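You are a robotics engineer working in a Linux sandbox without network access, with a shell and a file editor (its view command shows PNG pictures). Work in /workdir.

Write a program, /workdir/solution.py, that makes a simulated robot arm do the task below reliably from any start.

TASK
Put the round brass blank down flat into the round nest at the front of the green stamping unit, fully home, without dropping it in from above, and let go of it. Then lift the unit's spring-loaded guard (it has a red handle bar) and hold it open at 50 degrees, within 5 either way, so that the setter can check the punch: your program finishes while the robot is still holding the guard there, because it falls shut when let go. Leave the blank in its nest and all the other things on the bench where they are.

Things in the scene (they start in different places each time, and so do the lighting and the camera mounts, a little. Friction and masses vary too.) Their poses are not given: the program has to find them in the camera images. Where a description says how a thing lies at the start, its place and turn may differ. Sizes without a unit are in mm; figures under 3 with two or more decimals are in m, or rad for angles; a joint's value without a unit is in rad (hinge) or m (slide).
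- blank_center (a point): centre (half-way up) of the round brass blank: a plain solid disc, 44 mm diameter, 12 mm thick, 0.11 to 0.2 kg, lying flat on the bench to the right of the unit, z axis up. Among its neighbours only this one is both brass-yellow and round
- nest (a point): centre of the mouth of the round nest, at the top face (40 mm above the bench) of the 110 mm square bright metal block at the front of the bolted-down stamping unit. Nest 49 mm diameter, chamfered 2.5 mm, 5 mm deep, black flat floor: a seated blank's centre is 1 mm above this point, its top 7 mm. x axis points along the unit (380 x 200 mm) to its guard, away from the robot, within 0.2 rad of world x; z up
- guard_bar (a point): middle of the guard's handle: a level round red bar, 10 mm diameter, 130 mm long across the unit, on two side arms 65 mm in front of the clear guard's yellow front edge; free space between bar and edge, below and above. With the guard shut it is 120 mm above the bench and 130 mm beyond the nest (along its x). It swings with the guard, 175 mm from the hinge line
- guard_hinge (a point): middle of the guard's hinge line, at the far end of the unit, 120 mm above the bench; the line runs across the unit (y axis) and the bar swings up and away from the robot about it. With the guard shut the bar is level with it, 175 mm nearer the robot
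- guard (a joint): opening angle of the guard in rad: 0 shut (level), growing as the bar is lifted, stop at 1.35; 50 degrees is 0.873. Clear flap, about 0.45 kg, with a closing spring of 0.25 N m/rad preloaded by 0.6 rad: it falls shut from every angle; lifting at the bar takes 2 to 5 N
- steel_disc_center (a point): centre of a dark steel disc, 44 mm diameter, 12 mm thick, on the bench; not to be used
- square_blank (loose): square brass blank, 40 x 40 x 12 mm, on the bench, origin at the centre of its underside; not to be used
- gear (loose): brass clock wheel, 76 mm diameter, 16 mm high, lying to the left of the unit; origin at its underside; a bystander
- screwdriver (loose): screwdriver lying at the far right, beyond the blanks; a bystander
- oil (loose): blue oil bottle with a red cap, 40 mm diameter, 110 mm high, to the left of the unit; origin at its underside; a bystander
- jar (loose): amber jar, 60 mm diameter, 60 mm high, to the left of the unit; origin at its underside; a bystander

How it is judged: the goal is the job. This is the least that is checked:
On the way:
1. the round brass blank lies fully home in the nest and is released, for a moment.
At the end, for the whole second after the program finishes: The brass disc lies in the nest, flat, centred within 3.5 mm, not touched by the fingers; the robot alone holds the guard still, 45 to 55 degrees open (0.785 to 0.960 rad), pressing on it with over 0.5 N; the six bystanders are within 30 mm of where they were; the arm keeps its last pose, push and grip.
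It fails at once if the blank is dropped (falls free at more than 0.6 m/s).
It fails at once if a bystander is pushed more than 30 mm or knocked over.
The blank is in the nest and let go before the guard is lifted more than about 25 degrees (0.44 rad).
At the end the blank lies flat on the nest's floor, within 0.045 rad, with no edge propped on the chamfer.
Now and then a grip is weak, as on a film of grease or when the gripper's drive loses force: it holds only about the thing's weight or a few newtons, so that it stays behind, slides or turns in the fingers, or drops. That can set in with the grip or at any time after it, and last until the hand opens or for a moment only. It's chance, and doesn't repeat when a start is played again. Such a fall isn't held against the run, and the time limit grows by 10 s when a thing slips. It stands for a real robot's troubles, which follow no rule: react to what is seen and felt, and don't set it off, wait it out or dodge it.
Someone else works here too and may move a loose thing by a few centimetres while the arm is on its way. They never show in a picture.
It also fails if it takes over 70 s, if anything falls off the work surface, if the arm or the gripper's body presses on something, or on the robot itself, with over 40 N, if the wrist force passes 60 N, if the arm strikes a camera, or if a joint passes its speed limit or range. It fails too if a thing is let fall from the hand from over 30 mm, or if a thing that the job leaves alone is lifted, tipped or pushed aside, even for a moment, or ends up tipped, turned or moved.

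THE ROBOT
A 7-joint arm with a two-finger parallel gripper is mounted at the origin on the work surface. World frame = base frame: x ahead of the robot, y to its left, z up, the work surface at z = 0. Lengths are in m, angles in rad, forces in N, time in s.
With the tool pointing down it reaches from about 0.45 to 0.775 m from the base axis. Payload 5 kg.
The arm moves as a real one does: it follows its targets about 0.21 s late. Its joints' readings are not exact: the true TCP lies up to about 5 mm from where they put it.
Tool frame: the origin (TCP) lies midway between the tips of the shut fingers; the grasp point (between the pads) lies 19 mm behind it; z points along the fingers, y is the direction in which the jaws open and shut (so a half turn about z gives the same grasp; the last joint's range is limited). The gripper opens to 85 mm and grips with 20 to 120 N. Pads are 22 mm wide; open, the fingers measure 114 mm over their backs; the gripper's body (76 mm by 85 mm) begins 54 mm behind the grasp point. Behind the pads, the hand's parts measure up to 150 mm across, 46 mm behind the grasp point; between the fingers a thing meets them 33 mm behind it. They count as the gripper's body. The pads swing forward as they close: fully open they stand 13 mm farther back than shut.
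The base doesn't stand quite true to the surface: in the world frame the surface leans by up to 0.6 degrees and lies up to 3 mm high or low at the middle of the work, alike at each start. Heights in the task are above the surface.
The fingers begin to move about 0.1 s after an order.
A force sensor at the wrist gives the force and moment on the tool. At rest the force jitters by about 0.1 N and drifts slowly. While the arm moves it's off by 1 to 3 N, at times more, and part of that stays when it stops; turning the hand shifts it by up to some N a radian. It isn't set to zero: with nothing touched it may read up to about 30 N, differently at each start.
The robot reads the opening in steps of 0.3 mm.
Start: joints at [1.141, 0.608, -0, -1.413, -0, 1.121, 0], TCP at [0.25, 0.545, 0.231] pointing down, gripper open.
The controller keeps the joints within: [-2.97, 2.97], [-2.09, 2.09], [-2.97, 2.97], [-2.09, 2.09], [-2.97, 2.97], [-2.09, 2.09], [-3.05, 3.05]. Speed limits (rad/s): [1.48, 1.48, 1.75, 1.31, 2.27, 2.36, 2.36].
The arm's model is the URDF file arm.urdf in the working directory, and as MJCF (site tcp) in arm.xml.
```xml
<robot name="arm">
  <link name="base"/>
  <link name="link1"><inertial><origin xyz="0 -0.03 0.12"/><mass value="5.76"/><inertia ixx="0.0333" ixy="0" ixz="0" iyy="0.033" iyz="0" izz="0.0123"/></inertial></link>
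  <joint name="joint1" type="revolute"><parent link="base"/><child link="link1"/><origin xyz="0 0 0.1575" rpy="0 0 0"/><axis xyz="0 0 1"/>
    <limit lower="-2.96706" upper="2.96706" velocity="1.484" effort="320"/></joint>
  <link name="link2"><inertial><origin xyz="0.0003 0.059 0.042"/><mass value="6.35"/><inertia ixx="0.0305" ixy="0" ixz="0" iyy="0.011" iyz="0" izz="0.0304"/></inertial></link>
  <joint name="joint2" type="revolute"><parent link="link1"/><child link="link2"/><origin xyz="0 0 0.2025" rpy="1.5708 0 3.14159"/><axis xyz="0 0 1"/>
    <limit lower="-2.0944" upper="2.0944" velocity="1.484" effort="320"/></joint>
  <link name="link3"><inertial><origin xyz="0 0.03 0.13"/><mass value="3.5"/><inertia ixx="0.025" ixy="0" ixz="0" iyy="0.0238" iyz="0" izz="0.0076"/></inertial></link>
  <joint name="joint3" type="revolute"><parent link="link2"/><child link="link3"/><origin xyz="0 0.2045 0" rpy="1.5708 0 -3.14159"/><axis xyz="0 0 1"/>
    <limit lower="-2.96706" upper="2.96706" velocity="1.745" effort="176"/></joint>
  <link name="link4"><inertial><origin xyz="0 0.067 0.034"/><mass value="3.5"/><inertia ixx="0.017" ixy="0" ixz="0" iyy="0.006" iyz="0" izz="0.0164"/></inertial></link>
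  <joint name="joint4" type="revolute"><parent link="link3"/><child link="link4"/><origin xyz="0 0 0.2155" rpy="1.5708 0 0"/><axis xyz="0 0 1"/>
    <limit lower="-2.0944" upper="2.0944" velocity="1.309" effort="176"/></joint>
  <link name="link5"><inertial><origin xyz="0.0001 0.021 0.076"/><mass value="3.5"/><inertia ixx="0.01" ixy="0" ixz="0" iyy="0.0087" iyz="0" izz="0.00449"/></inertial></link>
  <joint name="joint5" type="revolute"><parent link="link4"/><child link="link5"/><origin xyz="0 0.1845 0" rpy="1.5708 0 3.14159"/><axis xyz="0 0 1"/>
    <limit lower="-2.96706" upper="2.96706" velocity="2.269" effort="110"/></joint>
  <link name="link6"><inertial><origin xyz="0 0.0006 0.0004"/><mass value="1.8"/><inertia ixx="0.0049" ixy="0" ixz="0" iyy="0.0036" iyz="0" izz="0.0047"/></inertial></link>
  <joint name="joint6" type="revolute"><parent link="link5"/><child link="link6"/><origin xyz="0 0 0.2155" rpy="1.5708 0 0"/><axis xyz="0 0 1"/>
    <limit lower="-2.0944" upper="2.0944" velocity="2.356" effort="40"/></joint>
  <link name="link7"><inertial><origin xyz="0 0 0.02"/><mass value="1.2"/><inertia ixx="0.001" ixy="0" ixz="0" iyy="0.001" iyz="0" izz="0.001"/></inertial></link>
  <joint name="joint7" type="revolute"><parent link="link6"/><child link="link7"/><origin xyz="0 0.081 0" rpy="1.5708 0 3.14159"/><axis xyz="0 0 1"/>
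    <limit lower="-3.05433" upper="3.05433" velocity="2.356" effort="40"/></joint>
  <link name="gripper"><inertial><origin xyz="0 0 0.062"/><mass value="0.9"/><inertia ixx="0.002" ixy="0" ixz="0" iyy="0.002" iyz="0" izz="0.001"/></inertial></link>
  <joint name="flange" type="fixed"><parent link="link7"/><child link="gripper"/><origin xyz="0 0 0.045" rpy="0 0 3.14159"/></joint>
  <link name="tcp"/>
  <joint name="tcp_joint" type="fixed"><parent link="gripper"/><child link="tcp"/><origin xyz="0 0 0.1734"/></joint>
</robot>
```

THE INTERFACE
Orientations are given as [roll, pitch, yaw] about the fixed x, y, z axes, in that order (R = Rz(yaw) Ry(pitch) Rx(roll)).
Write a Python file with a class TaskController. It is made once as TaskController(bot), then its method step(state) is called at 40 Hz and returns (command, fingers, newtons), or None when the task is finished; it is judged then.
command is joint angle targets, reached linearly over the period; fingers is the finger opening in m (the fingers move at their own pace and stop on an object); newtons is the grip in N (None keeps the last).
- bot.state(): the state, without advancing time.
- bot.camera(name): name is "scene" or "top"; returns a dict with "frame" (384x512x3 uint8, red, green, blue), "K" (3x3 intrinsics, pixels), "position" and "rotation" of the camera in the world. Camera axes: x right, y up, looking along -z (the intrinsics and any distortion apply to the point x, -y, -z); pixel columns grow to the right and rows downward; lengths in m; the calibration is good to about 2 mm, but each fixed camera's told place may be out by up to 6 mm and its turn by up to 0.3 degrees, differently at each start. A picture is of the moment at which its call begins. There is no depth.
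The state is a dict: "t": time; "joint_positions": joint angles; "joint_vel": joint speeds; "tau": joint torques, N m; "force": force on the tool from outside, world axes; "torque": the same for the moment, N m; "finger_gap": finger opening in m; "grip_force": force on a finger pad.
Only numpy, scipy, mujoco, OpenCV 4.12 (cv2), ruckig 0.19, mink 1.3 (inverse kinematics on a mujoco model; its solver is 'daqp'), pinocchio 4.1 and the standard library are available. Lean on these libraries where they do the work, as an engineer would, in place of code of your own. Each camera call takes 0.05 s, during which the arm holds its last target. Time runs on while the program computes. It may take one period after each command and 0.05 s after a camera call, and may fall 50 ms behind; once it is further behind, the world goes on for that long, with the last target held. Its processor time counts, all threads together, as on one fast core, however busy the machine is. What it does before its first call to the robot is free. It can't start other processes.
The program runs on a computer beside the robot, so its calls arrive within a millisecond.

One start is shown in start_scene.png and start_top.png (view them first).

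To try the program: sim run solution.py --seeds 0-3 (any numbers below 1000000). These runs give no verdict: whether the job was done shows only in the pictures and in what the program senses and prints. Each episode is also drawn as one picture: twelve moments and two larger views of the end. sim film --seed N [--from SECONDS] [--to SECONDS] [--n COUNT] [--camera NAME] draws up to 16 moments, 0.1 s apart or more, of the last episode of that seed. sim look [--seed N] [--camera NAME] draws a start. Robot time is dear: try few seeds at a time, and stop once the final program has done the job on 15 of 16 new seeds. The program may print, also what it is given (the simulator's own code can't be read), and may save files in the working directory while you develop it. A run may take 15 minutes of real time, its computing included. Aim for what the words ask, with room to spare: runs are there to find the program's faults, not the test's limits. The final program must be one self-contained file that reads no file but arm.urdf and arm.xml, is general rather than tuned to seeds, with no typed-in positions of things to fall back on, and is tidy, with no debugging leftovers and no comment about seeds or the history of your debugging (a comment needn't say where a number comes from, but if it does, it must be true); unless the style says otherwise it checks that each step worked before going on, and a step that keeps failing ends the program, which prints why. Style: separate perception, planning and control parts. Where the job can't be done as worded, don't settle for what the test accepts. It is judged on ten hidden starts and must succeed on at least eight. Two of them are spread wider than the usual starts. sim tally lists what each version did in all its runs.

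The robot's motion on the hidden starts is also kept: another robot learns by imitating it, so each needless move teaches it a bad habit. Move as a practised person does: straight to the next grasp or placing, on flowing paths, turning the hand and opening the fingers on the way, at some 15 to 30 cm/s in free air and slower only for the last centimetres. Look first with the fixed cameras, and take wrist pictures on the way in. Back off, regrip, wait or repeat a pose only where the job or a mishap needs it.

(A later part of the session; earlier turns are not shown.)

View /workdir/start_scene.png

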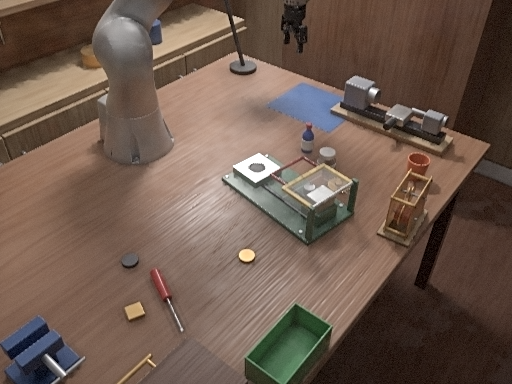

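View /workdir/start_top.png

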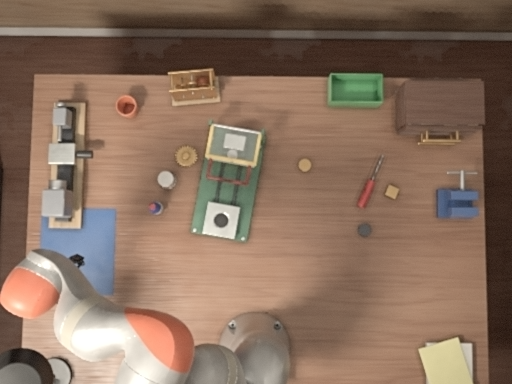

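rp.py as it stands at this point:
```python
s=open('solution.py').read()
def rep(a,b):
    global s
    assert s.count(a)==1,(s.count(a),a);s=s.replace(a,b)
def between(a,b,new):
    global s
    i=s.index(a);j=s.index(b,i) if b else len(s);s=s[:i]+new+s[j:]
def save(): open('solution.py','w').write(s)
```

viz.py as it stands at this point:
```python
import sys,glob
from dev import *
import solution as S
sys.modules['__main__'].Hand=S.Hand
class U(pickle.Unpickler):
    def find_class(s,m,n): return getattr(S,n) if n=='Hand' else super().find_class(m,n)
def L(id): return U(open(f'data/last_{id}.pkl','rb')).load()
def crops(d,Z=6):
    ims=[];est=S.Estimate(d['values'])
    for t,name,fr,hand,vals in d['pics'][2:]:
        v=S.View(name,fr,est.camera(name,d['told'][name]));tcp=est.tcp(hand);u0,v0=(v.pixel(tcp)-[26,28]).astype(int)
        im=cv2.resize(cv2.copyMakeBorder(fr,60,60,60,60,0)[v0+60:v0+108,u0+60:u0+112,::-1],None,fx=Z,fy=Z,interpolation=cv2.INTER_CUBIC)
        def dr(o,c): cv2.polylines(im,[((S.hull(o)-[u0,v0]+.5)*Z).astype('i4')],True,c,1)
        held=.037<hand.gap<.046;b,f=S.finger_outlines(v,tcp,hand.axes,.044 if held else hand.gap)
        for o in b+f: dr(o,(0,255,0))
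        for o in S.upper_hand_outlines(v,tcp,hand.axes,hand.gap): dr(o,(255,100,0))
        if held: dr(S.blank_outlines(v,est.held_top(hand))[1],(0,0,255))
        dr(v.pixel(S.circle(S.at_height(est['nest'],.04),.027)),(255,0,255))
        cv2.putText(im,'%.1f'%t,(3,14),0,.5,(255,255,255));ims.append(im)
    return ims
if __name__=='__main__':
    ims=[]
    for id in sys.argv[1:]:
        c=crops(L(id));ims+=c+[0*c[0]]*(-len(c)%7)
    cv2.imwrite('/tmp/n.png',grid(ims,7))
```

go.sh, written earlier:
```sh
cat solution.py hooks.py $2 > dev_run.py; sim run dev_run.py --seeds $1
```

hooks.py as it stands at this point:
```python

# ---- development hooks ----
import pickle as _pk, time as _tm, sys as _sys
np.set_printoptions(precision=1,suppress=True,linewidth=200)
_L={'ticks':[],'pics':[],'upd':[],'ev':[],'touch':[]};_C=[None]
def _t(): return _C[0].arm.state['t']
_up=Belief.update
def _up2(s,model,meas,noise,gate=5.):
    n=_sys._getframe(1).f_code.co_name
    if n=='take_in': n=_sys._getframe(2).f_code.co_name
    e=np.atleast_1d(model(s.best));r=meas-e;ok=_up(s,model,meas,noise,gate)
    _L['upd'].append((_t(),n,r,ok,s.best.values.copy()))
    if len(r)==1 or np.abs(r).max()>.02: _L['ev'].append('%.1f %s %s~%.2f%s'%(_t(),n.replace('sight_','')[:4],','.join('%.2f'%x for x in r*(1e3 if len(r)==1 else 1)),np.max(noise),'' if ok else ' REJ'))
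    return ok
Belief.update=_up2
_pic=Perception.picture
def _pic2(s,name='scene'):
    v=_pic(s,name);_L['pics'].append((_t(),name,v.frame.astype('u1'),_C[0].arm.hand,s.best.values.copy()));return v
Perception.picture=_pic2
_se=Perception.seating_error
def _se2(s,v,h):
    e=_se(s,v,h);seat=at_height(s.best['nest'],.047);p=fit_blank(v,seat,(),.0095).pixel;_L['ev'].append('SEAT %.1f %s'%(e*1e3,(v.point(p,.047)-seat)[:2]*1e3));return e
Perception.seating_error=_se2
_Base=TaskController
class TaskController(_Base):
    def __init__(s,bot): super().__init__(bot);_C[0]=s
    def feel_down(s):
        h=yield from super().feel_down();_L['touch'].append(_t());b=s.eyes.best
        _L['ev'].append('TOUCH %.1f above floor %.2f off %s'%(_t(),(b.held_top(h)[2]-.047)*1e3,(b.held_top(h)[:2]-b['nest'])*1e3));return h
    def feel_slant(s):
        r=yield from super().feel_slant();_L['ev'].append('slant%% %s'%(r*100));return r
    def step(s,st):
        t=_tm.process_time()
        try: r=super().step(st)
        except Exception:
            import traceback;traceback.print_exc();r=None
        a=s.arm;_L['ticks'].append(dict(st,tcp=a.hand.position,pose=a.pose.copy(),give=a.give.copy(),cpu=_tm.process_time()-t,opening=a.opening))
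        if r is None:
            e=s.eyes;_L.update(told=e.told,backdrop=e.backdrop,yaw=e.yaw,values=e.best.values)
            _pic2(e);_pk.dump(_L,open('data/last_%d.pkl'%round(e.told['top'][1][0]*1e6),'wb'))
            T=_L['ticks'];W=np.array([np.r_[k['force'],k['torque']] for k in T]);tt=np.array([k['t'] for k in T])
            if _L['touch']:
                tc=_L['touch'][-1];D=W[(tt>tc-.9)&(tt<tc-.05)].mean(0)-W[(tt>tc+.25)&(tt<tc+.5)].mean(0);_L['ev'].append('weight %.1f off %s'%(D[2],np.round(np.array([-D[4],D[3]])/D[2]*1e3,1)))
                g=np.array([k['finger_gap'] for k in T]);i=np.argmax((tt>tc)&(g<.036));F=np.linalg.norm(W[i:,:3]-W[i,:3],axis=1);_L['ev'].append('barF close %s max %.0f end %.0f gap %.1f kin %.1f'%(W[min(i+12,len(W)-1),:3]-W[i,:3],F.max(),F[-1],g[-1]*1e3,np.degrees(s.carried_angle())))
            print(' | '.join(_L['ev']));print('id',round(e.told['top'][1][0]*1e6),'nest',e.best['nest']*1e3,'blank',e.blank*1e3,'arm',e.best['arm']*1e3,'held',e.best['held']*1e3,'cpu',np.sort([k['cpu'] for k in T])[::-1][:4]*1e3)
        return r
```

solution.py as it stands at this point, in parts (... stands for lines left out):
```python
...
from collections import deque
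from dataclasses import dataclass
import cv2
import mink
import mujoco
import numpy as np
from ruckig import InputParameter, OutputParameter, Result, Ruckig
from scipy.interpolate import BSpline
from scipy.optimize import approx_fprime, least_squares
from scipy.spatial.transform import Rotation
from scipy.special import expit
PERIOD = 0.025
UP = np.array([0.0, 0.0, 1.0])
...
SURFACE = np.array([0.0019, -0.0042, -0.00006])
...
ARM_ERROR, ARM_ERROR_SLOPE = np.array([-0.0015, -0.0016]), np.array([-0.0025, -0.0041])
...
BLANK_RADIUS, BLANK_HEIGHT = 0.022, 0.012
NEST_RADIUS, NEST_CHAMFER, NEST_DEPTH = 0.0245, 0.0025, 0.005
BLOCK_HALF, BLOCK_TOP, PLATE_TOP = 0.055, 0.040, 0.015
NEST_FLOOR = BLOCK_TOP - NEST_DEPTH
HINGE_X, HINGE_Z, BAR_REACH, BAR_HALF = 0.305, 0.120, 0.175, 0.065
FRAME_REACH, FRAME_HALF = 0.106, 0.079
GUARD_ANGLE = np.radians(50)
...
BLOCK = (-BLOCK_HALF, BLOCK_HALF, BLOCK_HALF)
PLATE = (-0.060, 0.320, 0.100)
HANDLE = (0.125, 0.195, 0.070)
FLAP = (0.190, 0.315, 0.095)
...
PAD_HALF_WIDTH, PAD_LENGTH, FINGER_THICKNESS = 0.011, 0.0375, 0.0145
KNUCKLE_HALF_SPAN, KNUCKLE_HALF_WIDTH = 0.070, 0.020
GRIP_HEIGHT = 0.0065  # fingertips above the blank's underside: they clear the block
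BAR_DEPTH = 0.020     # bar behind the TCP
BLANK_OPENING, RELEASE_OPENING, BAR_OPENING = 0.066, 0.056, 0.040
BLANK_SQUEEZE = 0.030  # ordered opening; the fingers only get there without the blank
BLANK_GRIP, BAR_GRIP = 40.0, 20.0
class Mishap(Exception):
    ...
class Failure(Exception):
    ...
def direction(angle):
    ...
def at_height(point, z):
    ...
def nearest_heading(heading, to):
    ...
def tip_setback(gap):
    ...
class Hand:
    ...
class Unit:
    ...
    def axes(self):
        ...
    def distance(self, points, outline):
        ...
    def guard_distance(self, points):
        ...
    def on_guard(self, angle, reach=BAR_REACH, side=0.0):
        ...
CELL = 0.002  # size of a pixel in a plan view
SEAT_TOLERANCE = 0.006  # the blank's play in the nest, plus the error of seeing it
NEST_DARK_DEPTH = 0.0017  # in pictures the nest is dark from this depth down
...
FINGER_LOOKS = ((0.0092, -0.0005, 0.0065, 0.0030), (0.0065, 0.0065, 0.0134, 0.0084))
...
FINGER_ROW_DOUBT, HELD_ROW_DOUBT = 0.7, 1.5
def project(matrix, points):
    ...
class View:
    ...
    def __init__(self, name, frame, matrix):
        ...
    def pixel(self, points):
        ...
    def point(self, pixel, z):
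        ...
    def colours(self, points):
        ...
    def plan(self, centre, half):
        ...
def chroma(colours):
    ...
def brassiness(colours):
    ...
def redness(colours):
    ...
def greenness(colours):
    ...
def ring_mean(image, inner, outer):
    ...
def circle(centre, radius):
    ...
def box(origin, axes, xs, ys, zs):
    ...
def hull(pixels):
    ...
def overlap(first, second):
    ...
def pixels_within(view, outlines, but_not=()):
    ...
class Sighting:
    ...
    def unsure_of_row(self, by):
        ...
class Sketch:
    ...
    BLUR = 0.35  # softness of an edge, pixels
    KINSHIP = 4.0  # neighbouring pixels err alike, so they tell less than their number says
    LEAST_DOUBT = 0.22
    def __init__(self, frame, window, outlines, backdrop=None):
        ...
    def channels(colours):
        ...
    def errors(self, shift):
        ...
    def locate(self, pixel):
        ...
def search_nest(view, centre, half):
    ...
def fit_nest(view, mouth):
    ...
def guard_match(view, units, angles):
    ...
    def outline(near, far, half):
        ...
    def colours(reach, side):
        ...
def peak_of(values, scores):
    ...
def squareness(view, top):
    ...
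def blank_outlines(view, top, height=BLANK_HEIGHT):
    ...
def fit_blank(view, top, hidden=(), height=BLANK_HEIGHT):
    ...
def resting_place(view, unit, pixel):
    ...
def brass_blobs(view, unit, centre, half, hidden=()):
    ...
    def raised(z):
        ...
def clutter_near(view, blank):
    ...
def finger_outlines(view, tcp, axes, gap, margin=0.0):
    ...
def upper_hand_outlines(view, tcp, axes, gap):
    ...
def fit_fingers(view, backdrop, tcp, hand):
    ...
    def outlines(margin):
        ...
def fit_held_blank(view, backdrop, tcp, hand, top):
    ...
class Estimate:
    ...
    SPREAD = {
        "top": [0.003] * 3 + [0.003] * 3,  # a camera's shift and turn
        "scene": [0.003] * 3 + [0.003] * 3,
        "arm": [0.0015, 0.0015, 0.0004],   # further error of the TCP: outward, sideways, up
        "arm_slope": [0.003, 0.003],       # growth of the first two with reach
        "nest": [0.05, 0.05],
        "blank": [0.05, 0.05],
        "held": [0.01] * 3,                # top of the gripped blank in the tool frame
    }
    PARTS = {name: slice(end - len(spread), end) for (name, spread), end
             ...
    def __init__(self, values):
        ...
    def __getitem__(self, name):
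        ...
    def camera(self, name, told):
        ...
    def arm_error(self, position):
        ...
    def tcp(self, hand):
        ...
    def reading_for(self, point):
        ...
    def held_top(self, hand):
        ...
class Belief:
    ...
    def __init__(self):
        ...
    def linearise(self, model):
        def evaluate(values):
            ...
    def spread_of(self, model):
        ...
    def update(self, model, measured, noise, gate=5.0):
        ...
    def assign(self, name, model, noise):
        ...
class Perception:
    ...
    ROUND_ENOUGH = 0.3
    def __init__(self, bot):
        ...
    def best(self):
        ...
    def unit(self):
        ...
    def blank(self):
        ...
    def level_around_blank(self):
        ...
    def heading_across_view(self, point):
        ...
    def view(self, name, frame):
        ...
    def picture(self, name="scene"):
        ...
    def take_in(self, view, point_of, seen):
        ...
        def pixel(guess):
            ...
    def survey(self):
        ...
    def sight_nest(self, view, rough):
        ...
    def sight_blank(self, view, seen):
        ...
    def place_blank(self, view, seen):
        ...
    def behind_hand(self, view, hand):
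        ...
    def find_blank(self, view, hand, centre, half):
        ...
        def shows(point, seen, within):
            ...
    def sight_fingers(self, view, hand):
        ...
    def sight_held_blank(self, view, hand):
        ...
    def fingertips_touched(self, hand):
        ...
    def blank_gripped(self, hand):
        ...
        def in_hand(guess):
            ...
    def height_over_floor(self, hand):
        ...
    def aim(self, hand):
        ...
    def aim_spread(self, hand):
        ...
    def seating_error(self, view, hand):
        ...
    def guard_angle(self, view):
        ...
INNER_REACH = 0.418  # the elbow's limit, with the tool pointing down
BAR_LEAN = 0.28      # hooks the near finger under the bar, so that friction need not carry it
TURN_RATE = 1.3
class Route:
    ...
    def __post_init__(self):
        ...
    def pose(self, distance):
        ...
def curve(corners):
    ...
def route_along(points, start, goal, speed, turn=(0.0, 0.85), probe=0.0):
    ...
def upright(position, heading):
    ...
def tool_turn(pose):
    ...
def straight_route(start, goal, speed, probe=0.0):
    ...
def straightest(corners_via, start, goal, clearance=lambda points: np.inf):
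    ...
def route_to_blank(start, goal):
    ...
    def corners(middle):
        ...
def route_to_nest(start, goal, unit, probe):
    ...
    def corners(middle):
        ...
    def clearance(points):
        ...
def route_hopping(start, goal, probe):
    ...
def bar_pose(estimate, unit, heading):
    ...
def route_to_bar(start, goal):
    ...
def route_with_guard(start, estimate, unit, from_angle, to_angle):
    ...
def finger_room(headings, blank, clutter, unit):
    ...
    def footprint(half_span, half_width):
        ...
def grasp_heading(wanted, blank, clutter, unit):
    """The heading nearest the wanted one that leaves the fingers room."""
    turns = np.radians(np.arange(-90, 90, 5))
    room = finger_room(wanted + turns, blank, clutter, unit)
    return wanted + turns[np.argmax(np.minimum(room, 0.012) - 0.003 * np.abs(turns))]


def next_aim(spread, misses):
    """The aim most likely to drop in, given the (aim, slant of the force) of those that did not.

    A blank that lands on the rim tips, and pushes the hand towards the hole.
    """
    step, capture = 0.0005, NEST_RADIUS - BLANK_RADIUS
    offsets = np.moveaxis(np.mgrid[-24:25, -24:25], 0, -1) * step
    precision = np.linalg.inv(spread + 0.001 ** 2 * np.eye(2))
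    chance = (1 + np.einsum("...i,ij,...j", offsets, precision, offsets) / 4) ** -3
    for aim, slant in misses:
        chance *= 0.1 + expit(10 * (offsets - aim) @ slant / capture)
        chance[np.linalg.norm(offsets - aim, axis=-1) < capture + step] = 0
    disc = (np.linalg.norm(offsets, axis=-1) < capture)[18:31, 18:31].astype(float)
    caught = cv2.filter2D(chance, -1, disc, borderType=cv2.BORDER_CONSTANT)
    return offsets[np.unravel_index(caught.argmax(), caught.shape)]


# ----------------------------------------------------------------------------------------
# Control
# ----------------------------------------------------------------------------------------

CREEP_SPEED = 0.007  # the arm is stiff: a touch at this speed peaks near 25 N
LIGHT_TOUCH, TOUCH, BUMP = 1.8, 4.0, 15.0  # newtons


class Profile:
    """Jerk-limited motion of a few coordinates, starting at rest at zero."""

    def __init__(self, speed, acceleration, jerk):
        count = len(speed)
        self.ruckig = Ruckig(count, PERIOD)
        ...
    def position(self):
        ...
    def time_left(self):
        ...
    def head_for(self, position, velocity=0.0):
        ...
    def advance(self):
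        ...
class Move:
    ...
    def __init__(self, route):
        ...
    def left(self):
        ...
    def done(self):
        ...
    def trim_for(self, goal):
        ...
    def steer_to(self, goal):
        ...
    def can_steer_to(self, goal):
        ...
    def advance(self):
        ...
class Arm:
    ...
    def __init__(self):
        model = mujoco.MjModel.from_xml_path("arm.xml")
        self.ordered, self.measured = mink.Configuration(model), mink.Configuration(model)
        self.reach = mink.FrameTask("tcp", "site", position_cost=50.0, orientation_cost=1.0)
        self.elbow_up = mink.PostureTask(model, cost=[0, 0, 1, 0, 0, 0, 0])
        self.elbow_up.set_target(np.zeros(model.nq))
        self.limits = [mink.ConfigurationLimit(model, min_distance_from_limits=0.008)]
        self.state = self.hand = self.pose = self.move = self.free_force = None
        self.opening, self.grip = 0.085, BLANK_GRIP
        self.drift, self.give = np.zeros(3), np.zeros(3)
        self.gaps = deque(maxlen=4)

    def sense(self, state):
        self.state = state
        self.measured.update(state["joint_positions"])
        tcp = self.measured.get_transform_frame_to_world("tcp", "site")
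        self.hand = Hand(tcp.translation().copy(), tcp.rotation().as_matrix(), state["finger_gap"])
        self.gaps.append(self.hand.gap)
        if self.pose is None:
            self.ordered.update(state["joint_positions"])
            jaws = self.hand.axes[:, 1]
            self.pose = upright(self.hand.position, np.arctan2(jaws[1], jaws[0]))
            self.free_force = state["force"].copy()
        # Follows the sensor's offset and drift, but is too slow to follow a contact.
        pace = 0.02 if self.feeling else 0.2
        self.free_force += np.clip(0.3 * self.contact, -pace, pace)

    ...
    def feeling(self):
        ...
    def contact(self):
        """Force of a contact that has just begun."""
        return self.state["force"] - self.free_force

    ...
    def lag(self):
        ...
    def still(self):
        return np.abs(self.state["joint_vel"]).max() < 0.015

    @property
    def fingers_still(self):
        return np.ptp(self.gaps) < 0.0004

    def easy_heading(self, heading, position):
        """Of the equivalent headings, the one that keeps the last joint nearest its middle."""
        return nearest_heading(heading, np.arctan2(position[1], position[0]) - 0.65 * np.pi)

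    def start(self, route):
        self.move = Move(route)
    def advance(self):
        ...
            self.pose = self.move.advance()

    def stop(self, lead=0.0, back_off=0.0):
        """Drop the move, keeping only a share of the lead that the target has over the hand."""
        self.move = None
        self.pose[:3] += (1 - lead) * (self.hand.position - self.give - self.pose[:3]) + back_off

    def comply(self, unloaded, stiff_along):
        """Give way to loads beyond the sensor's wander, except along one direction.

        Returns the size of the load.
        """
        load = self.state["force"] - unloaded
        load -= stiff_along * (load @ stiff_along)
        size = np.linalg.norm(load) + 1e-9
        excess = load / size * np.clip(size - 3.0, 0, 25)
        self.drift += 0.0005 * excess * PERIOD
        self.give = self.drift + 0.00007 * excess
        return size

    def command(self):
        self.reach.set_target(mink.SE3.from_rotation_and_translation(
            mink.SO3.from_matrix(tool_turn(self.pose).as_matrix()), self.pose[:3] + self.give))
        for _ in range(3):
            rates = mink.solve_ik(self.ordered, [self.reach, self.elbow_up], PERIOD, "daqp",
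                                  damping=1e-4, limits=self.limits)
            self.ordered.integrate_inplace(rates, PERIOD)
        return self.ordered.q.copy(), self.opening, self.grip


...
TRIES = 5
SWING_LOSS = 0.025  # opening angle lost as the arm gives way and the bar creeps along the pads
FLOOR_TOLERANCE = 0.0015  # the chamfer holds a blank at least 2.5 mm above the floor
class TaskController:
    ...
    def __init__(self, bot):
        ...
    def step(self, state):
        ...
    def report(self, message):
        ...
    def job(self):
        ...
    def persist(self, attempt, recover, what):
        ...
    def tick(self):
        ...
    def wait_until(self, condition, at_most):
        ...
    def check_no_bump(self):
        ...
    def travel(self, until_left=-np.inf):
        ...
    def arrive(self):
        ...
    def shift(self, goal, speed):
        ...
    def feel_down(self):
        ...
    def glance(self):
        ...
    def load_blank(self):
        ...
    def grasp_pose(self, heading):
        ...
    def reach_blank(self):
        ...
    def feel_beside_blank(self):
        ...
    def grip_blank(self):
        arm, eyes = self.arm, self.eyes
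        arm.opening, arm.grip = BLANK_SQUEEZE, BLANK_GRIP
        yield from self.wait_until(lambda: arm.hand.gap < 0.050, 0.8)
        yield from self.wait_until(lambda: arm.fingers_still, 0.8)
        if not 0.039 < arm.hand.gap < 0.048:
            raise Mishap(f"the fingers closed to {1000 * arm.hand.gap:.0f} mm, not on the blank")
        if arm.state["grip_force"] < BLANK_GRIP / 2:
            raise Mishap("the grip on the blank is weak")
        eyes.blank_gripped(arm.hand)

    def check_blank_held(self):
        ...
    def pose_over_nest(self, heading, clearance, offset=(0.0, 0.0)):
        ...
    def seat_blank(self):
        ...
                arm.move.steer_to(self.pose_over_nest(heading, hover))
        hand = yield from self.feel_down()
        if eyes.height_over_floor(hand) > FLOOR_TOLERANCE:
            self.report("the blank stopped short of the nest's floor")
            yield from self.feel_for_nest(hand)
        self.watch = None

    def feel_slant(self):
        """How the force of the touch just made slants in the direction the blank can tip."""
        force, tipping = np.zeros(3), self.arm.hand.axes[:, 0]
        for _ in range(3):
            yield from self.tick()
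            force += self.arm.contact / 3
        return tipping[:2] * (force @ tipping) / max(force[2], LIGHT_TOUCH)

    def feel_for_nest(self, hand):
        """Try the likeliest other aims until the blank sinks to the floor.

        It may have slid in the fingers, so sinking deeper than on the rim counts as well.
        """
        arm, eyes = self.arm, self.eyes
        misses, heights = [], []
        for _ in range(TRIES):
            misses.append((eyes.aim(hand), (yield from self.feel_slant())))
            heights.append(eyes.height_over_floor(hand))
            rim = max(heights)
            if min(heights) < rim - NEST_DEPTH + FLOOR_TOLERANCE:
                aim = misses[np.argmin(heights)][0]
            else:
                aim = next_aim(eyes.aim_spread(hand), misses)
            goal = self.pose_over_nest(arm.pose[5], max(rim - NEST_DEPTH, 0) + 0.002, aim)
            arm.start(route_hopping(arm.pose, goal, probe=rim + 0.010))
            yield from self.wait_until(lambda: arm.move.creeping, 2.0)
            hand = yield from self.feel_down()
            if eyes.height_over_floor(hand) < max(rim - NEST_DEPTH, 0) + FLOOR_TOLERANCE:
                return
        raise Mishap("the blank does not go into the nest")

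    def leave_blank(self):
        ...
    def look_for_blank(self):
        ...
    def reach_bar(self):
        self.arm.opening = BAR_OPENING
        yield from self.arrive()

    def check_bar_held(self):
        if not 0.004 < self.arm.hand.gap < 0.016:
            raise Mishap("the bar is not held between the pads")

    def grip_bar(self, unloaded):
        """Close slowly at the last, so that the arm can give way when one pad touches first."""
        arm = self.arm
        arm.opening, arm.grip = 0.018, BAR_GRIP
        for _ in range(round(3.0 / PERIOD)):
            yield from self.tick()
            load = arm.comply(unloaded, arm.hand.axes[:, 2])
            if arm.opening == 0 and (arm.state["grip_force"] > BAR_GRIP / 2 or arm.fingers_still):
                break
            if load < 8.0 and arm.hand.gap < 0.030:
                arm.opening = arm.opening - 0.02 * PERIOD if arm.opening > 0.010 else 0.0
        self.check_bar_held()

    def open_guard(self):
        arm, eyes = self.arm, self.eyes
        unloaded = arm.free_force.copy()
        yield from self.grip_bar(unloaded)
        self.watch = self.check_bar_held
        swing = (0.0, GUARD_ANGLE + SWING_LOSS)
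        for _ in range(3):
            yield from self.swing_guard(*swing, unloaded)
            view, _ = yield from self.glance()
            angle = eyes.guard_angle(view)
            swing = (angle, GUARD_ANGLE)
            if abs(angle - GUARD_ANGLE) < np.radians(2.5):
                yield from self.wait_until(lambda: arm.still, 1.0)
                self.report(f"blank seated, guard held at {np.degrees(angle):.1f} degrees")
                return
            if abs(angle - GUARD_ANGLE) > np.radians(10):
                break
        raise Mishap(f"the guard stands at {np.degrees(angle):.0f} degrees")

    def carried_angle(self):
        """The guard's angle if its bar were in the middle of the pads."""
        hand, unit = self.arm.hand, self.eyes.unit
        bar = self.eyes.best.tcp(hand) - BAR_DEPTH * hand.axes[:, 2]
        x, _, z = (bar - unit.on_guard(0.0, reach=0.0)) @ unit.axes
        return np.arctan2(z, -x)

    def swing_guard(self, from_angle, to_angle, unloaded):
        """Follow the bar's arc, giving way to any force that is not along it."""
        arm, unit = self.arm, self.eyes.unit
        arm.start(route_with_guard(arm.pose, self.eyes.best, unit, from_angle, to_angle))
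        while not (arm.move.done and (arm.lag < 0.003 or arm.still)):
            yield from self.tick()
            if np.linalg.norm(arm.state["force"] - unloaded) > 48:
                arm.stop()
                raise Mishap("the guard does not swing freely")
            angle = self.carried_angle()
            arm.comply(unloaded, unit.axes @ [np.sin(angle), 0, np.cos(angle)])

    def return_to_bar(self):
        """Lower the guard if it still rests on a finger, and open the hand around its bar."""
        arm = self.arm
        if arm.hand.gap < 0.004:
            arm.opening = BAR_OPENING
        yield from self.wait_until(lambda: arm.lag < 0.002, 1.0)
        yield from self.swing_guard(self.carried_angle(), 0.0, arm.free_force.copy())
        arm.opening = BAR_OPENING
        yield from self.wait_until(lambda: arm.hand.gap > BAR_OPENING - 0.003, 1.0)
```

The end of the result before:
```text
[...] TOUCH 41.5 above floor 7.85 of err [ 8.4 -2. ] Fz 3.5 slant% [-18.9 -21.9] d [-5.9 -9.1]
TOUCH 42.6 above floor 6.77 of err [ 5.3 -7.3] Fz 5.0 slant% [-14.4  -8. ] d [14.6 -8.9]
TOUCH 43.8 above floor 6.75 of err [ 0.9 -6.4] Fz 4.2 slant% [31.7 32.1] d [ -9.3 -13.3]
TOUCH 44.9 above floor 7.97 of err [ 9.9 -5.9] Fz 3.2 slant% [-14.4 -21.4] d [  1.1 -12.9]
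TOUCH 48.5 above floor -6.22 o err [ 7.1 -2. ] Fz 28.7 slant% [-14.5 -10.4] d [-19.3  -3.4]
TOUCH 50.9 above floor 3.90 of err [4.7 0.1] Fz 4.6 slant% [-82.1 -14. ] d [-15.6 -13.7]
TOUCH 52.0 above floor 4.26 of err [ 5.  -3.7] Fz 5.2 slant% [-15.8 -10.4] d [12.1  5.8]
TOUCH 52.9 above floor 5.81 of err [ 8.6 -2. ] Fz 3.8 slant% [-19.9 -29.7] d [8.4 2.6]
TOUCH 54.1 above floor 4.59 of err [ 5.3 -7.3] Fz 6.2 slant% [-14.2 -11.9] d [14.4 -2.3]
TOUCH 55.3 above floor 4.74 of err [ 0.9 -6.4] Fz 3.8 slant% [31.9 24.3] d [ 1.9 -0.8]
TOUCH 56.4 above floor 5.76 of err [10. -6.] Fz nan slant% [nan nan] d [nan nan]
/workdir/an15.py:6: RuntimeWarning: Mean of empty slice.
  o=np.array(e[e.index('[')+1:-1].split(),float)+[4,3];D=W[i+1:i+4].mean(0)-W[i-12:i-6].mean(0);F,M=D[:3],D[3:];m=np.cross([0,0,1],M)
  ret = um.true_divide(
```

```bash
cd /workdir && cat > p23.py <<'E'
from rp import *
between('''def next_aim(''','''    disc = ''','''def next_aim(spread, misses):
    """The aim most likely to drop in, given those that did not, each with its felt hint."""
    step, capture = 0.0005, NEST_RADIUS - BLANK_RADIUS
    offsets = np.moveaxis(np.mgrid[-24:25, -24:25], 0, -1) * step
    precision = np.linalg.inv(spread + 0.002 ** 2 * np.eye(2))
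    chance = (1 + np.einsum("...i,ij,...j", offsets, precision, offsets) / 4) ** -3
    for aim, hint in misses:
        chance *= 0.1 + expit(2 * (offsets - aim) @ hint / capture)
        chance[np.linalg.norm(offsets - aim, axis=-1) < capture + step] = 0
''')
between('''    def feel_slant(self):''','''    def feel_for_nest''','''    def feel_hint(self):
        """Which way the hole feels to be after a touch on the rim; of length 1 if clearly so.

        Along the jaws, it is away from the point of touch. Across them the blank tips
        instead, and pushes the hand towards the hole.
        """
        arm, wrench = self.arm, np.zeros(6)
        for _ in range(3):
            yield from self.tick()
            wrench += (arm.wrench - arm.free_wrench) / 3
        force, torque = wrench.reshape(2, 3) / max(wrench[2], LIGHT_TOUCH)
        tipping, jaws, fingers = arm.hand.axes.T
        touch = np.cross(UP, torque - np.cross(SENSOR_TO_TCP * fingers, force))
        hint = 5 * (force @ tipping) * tipping - (touch @ jaws) / BLANK_RADIUS * jaws
        return hint[:2]

''')
rep("(yield from self.feel_slant())","(yield from self.feel_hint())")
rep('''        for _ in range(TRIES):
            misses''','''        for _ in range(AIMS):
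            misses''')
rep("TRIES = 5\n","TRIES, AIMS = 5, 7\n")
rep('''LIGHT_TOUCH, TOUCH, BUMP = 1.8, 4.0, 15.0  # newtons
''','''LIGHT_TOUCH, TOUCH, BUMP = 1.8, 4.0, 15.0  # newtons
SENSOR_TO_TCP = 0.22
''')
rep("self.move = self.free_force = None","self.move = self.wrench = self.free_wrench = None")
rep('''        self.state = state
''','''        self.state, self.wrench = state, np.concatenate([state["force"], state["torque"]])
''')
rep('''            self.free_force = state["force"].copy()
''','''            self.free_wrench = self.wrench.copy()
''')
rep('''        pace = 0.02 if self.feeling else 0.2
        self.free_force += np.clip(0.3 * self.contact, -pace, pace)
''','''        pace = np.repeat([1.0, SENSOR_TO_TCP], 3) * (0.02 if self.feeling else 0.2)
        self.free_wrench += np.clip(0.3 * (self.wrench - self.free_wrench), -pace, pace)
''')
rep('''        return self.state["force"] - self.free_force
''','''        return (self.wrench - self.free_wrench)[:3]
''')
# guard
rep('''        self.drift, self.give = np.zeros(3), np.zeros(3)
        self.gaps''','''        self.unloaded, self.drift, self.give = None, np.zeros(3), np.zeros(3)
        self.gaps''')
between('''    def comply(self''','''    def command(self)''','''    def tare(self):
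        """Take the hand to be free, and its pose to be where it has given way to."""
        self.unloaded = self.free_wrench[:3].copy()
        self.move, self.pose[:3] = None, self.pose[:3] + self.give
        self.drift, self.give = np.zeros(3), np.zeros(3)

    @property
    def load(self):
        """Force on the hand since it was tared."""
        return self.wrench[:3] - self.unloaded

    def comply(self, stiff_along):
        """Give way to a load beyond the sensor's wander, except along one direction."""
        load = self.load - stiff_along * (self.load @ stiff_along)
        size = np.linalg.norm(load) + 1e-9
        excess = load / size * np.clip(size - 3.0, 0, 25)
        self.drift += 0.0005 * excess * PERIOD
        self.give = self.drift + 0.00007 * excess

''')
rep("def grip_bar(self, unloaded):","def grip_bar(self):")
rep('''            load = arm.comply(unloaded, arm.hand.axes[:, 2])
            if arm.opening == 0 and (arm.state["grip_force"] > BAR_GRIP / 2 or arm.fingers_still):
                break
            if load < 8.0 and arm.hand.gap < 0.030:
''','''            arm.comply(arm.hand.axes[:, 2])
            if arm.opening == 0 and (arm.gripping or arm.fingers_still):
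                break
            if np.linalg.norm(arm.load) < 8.0 and arm.hand.gap < 0.030:
''')
rep('''    def easy_heading(''','''    @property
    def gripping(self):
        return self.state["grip_force"] > self.grip / 2

    def easy_heading(''')
rep('''        if arm.state["grip_force"] < BLANK_GRIP / 2:
''','''        if not arm.gripping:
''')
between('''    def open_guard(self):''','''    def carried_angle''','''    def open_guard(self):
        arm, eyes = self.arm, self.eyes
        arm.tare()
        yield from self.grip_bar()
        self.watch = self.check_bar_held
        swing = (0.0, GUARD_ANGLE + SWING_LOSS)
        for _ in range(3):
            yield from self.swing_guard(*swing)
            view, _ = yield from self.glance()
            angle = eyes.guard_angle(view)
            if not np.radians(2.5) < abs(angle - GUARD_ANGLE) < np.radians(10):
                break
            swing = (angle, GUARD_ANGLE)
        if abs(angle - GUARD_ANGLE) > np.radians(2.5):
            raise Mishap(f"the guard stands at {np.degrees(angle):.0f} degrees")
        yield from self.wait_until(lambda: arm.still, 1.0)
        if not arm.gripping:
            raise Mishap("the grip on the bar is weak")
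        self.report(f"blank seated, guard held at {np.degrees(angle):.1f} degrees")

''')
rep("def swing_guard(self, from_angle, to_angle, unloaded):","def swing_guard(self, from_angle, to_angle):")
rep('''np.linalg.norm(arm.state["force"] - unloaded) > 48''','''np.linalg.norm(arm.load) > 45''')
rep("arm.comply(unloaded, unit.axes","arm.comply(unit.axes")
between('''    def return_to_bar(self):''',None,'''    def return_to_bar(self):
        """Lower the guard if it still rests on a finger, and open the hand around its bar."""
        arm, eyes = self.arm, self.eyes
        lost = arm.hand.gap < 0.004
        arm.opening = BAR_OPENING if lost else arm.hand.gap + 0.004
        yield from self.wait_until(lambda: arm.lag < 0.002, 0.5)
        yield from self.swing_guard(self.carried_angle(), 0.0)
        arm.opening = BAR_OPENING
        yield from self.wait_until(lambda: arm.hand.gap > BAR_OPENING - 0.003, 1.0)
        arm.tare()
        yield from self.shift(bar_pose(eyes.best, eyes.unit, arm.pose[5]), 0.1)
''')
save()
h=open('hooks.py').read().replace('feel_slant','feel_hint').replace("'slant%% %s'%(r*100)","'hint %s'%r")
open('hooks.py','w').write(h)
E
python p23.py; cat > an16.py <<'E'
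import numpy as np,solution as S
rng=np.random.default_rng(0)
for R in(.004,.006,.008):
  for q in (0,1):
    n=[]
    for a in np.linspace(0,6.28,24,endpoint=False):
        hole=R*np.array([np.cos(a),np.sin(a)]);aim=np.zeros(2);m=[]
        for k in range(1,20):
            u=(hole-aim)/np.linalg.norm(hole-aim);m.append((aim,q*.8*u+rng.normal(0,.45,2)));aim=S.next_aim(np.diag([.001,.0018])**2,m)
            if np.linalg.norm(aim-hole)<.0028:break
        n.append(k)
    print(R,q,n)
E
python an16.py; sh go.sh 25,19 inj1.py | grep -v drawn | sed 's/0.0 nest.*held [^|]*| TOUCH/TOUCH/'
```

```text
0.004 0 [4, 19, 2, 4, 5, 6, 4, 1, 1, 5, 5, 8, 2, 13, 3, 18, 1, 2, 1, 17, 1, 3, 2, 19]
0.004 1 [3, 2, 2, 1, 1, 1, 1, 1, 1, 19, 2, 2, 2, 2, 2, 19, 1, 1, 1, 1, 1, 1, 2, 2]
0.006 0 [19, 19, 4, 9, 9, 7, 4, 19, 3, 16, 7, 2, 3, 19, 11, 1, 1, 3, 1, 1, 16, 5, 12, 2]
0.006 1 [2, 4, 2, 3, 1, 1, 1, 1, 3, 3, 3, 3, 3, 3, 3, 3, 1, 1, 1, 1, 1, 1, 2, 2]
0.008 0 [19, 19, 19, 8, 4, 19, 4, 12, 5, 5, 8, 19, 6, 10, 16, 5, 19, 19, 19, 19, 13, 4, 13, 7]
0.008 1 [4, 4, 3, 4, 3, 3, 4, 5, 4, 3, 5, 7, 6, 7, 3, 3, 4, 4, 3, 3, 3, 4, 5, 4]
seed 25: ran (20.73 s, 0.11 s of it while the program computed)
  peaks (forces smoothed over 0.04 s; joint_speed as a share of its limit): {'wrist_N': 45.13, 'joint_speed': 0.62}
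  printed:
    7.9 s: the blank stopped short of the nest's floor
    inject 13.7583
    13.9 s: the bar is not held between the pads
    14.6 s: the guard does not swing freely
    14.7 s: the guard does not swing freely
    14.7 s: the guard does not swing freely
    19.4 s: blank seated, guard held at 49.1 degrees
    TOUCH 7.9 above floor 4.80 off [ 0. -0.] | hint [ 0.4 -1.1] | TOUCH 9.6 above floor 0.14 off [ 3. -3.] | SEAT 1.5 [ 0.8 -1.2] | weight -1.2 off [-0.9  3.1] | barF close [-0.2 -0.1 -0. ] max 46 end 5 gap 9.3 kin 50.2
    id 370494 nest [428.3  10. ] blank [ 611.3 -259.1   12. ] arm [ 0.7 -1.2 -0. ] held [-0.3 -0.1 -7.1] cpu [298.4  32.4  32.3  30.8]
seed 19: ran (23.37 s, 0.1 s of it while the program computed)
  peaks (forces smoothed over 0.04 s; joint_speed as a share of its limit): {'wrist_N': 18.32, 'joint_speed': 0.55}
  printed:
    8.2 s: the blank stopped short of the nest's floor
    inject 16.1
    16.4 s: the grip on the bar is weak
    22.0 s: blank seated, guard held at 48.9 degrees
    TOUCH 8.2 above floor 5.27 off [-0.1 -0.1] | hint [-1.  -0.3] | TOUCH 9.2 above floor 5.20 off [-3.5  2. ] | hint [-0.7 -0.6] | TOUCH 10.9 above floor 0.25 off [-3.1 -3.5] | SEAT 2.0 [ 0.9 -1.8] | weight -1.4 off [-5.3  3. ] | barF close [-10.5   2.7   0.9] max 16 end 4 gap 9.3 kin 49.5
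    id 396501 nest [467.8  49.9] blank [ 409.3 -352.3   12. ] arm [-1.9  1.1 -0. ] held [ 0.6  0.4 -7.2] cpu [322.6  42.9  31.9  31.5]
2 run
```

```bash
cd /workdir && cat > p24.py <<'E'
from rp import *
rep("< capture + step] = 0","< capture] = 0")
rep('''        lost = arm.hand.gap < 0.004
        arm.opening = BAR_OPENING if lost else arm.hand.gap + 0.004
        yield from self.wait_until(lambda: arm.lag < 0.002, 0.5)
''','''        arm.opening = BAR_OPENING if arm.hand.gap < 0.004 else 0.014
        for _ in range(round(0.4 / PERIOD)):  # come to rest, without squeezing or pushing
            arm.opening = max(arm.opening, arm.hand.gap)
            arm.comply(np.zeros(3))
            yield from self.tick()
''')
save()
E
python p24.py; cat > inj2.py <<'E'

class TaskController(TaskController):
    # dev: the blank is lost on the way
    t0=None;t1=None
    def step(s,st):
        r=super().step(st)
        if r is None: return r
        e=s.eyes;p=s.arm.hand.position;k=round(e.told['top'][1][0]*1e6)
        if s.t0 is None and s.watch==s.check_blank_held:
            go={369733:e.unit.distance(p,PLATE)<.012,370494:np.linalg.norm((p-e.unit.origin)[:2])<.03,396501:e.unit.distance(p,PLATE)<.13,404554:np.linalg.norm((p-e.unit.origin)[:2])<.095}[k]
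            if go: s.t0=st['t'];print('inject',s.t0)
        if s.t0 and st['t']<s.t0+.1: return r[0],.047,r[2]
        if k==370494:
            if s.t1 is None and s.watch==s.check_bar_held and np.degrees(s.carried_angle())>30: s.t1=st['t'];print('inject',s.t1)
            if s.t1 and st['t']<s.t1+.3: return r[0],max(.03,r[1]),r[2]
        return r
E
sh go.sh 24,25,19,15 inj2.py | cut -c1-900
```

```text
seed 24: ran (25.5 s, 0.25 s of it while the program computed)
  peaks (forces smoothed over 0.04 s; joint_speed as a share of its limit): {'wrist_N': 34.61, 'joint_speed': 0.62}; upsets: ['blank was moved 35 mm at 3.5 s']
  printed:
    inject 6.925
    7.2 s: the blank slipped out of the fingers
    12.2 s: the fingers closed to 30 mm, not on the blank
    15.3 s: the fingers came down on something
    19.1 s: the fingers closed to 30 mm, not on the blank
    24.1 s: the fingers closed to 30 mm, not on the blank
    24.1 s: giving up: loading the blank failed 5 times
    0.0 nest -0.03,-0.24~0.23 | 0.0 nest -0.66,3.55~0.24 | 0.0 blan 0.08,-0.01~0.25 | 4.0 fing 0.65,-0.64~0.75 | 4.2 fing 0.04,-0.29~0.75 | 4.4 fing 0.04,-0.35~0.75 | 6.5 held -0.07,-0.44~1.52 | 6.8 held -0.11,-0.51~1.52 | 10.8 fing 0.00,-0.07~0.75 | 11.1 fing -0.10,-0.22~0.78 | 11.3 fing -0.15,-0.24~0.74 | 14.0 fing -0.13,-0.02~0.75 | TOUCH 15.3 above floor -39.81 off [191.6 312.4] | 15.3 fing -6.64~0.00 REJ | 16.9 fing -0.06,-0.18~0.74 | TOUCH 18.1 above floor -39.65 off [191.6 312.4] | 18.1 fing -6.80~0.00 | 20.9 fing 0.07,-1.40~0.79 | TOUCH 23.1 above floor -46.24 off [192.  311.3] | 23.1 fing 0.01~0.00 | weight 0.4 off [4.8 6.2] | barF close [ 0.  -0.1  0.2] max 0 end 0 gap 29.9 kin -40.1
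    id 369733 nest [445.5  16.3] blank [637.4 328.   12. ] arm [ 0.   0.8 -6.6] held [ 0.5  0.  -7.4] cpu [352.9 194.4  63.3  50. ]
seed 25: ran (22.17 s, 0.12 s of it while the program computed)
  peaks (forces smoothed over 0.04 s; joint_speed as a share of its limit): {'wrist_N': 23.9, 'joint_speed': 0.62}
  printed:
    inject 6.975
    7.2 s: the blank slipped out of the fingers
    inject 15.425
    15.6 s: the bar is not held between the pads
    20.8 s: blank seated, guard held at 49.1 degrees
    0.0 nest -0.18,-0.05~0.23 | 0.0 nest 1.60,2.75~0.25 | 0.0 blan -0.71,0.45~0.26 | 3.8 fing -4.94,-7.64~1.01 REJ | 4.0 fing -1.31,1.05~0.79 | 4.2 fing -0.35,0.24~0.77 | 6.2 held -0.25,0.51~1.53 | 6.5 held 0.02,-0.03~1.53 | 6.9 held 0.84,0.55~1.53 | 8.0 fing -0.09,0.01~0.79 | 8.3 fing -0.03,-0.33~0.82 | 9.6 held 0.11,-0.02~1.53 | TOUCH 11.2 above floor 0.24 off [-0. -0.] | SEAT 2.1 [ 1.3 -1.7] | weight -1.5 off [-5.3  3.1] | barF close [-0.  0. -0.] max 17 end 4 gap 9.3 kin 50.1
    id 370494 nest [428.8   9.9] blank [428.4  11.9  47. ] arm [ 0.9 -1.2 -0. ] held [-0.1 -0.1 -7.2] cpu [334.   40.8  33.6  30.9]
seed 19: ran (18.14 s, 0.12 s of it while the program computed)
  peaks (forces smoothed over 0.04 s; joint_speed as a share of its limit): {'wrist_N': 22.92, 'joint_speed': 0.55}
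  printed:
    inject 6.5917
    6.9 s: the blank slipped out of the fingers
    16.8 s: blank seated, guard held at 48.9 degrees
    0.0 nest 0.31,0.02~0.22 | 0.0 nest -3.42,-0.30~0.24 | 0.0 blan -0.47,-0.22~0.25 | 3.9 fing 1.54,-1.40~0.76 | 4.1 fing -0.25,-0.76~0.76 | 4.4 fing -0.52,-0.25~0.78 | 6.6 held -0.52,0.74~1.53 | 7.7 fing 0.01,0.54~0.83 | 8.0 fing 0.03,0.03~0.77 | 9.2 held 0.35,0.89~1.54 | 9.5 held -0.11,1.29~1.54 | 9.9 held -0.34,0.93~1.53 | TOUCH 11.5 above floor 0.44 off [-0.1 -0. ] | SEAT 2.0 [ 1.6 -1.2] | weight -1.4 off [-3.3  6.6] | barF close [-0.1 -0.   0.3] max 15 end 5 gap 9.3 kin 49.9
    id 396501 nest [467.2  49.3] blank [ 444.8 -109.1   12. ] arm [-0.8  0.7  0.1] held [-0.1 -0.  -7.2] cpu [343.8  39.9  37.   35.8]
seed 15: ran (18.63 s, 0.13 s of it while the program computed)
  peaks (forces smoothed over 0.04 s; joint_speed as a share of its limit): {'wrist_N': 18.63, 'joint_speed': 0.59}
  printed:
    inject 6.4333
    6.7 s: the blank slipped out of the fingers
    10.2 s: the blank stopped short of the nest's floor
    17.3 s: blank seated, guard held at 48.9 degrees
    0.0 nest 0.09,0.03~0.23 | 0.0 nest 0.94,0.96~0.28 | 0.0 blan -0.13,-0.13~0.25 | 3.3 fing 0.88,-1.78~0.80 | 3.6 fing -0.21,-0.30~0.78 | 3.8 fing -0.26,0.36~0.81 | 6.0 held -0.38,1.26~1.53 | 6.2 held -0.19,1.21~1.53 | 6.6 held 0.08,0.68~1.53 | 7.5 fing 0.32,0.73~0.87 | 7.8 fing 0.31,-0.09~0.86 | 9.2 held -0.51,1.71~1.53 | TOUCH 10.2 above floor 4.92 off [-0. -0.] | hint [ 0.6 -0.9] | TOUCH 11.8 above floor 0.40 off [ 2.5 -3. ] | SEAT 2.0 [ 1.4 -1.4] | weight -1.1 off [-11.    9.8] | barF close [-12.3   3.2   0.8] max 16 end 5 gap 9.3 kin 49.5
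    id 404554 nest [446.5 211.8] blank [458.4 165.5  52. ] arm [-0.6  0.4  0. ] held [ 0.6  0.2 -7.2] cpu [359.7  53.7  38.1  32.4]
seed 15 drawn, picture: /workdir/pics/film_80_15.png
seed 19 drawn, picture: /workdir/pics/film_80_19.png
seed 24 drawn, picture: /workdir/pics/film_80_24.png
seed 25 drawn, picture: /workdir/pics/film_80_25.png
4 run
```

View /workdir/pics/film_80_24.png

```bash
cd /workdir && cat > an17.py <<'E'
from viz import *
d=L(sys.argv[1]);P=[p for p in d['pics'] if p[0]>float(sys.argv[2])][:3]
ims=[cv2.resize(p[2][90:270,180:440,::-1],None,fx=2.6,fy=2.6,interpolation=cv2.INTER_CUBIC) for p in P]+[cv2.resize(d['pics'][1][2][90:270,180:440,::-1],None,fx=2.6,fy=2.6,interpolation=cv2.INTER_CUBIC)]
print([p[0] for p in P]);cv2.imwrite('/tmp/n.png',grid(ims,2))
E
python an17.py 369733 7.0
```

View /tmp/n.png

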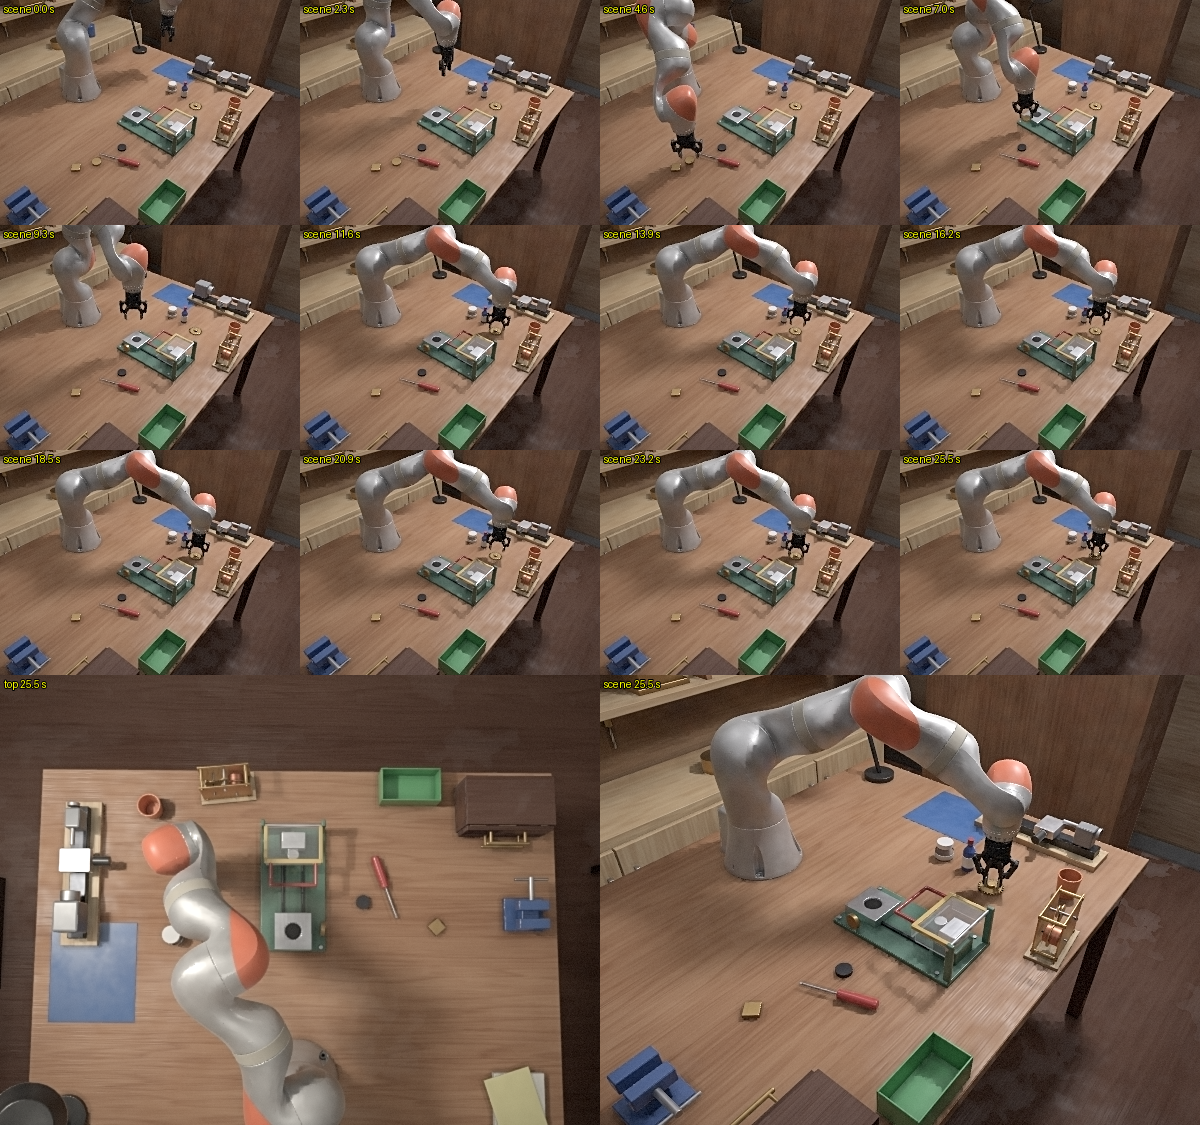

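```text
[7.125, 7.45, 8.875]
```

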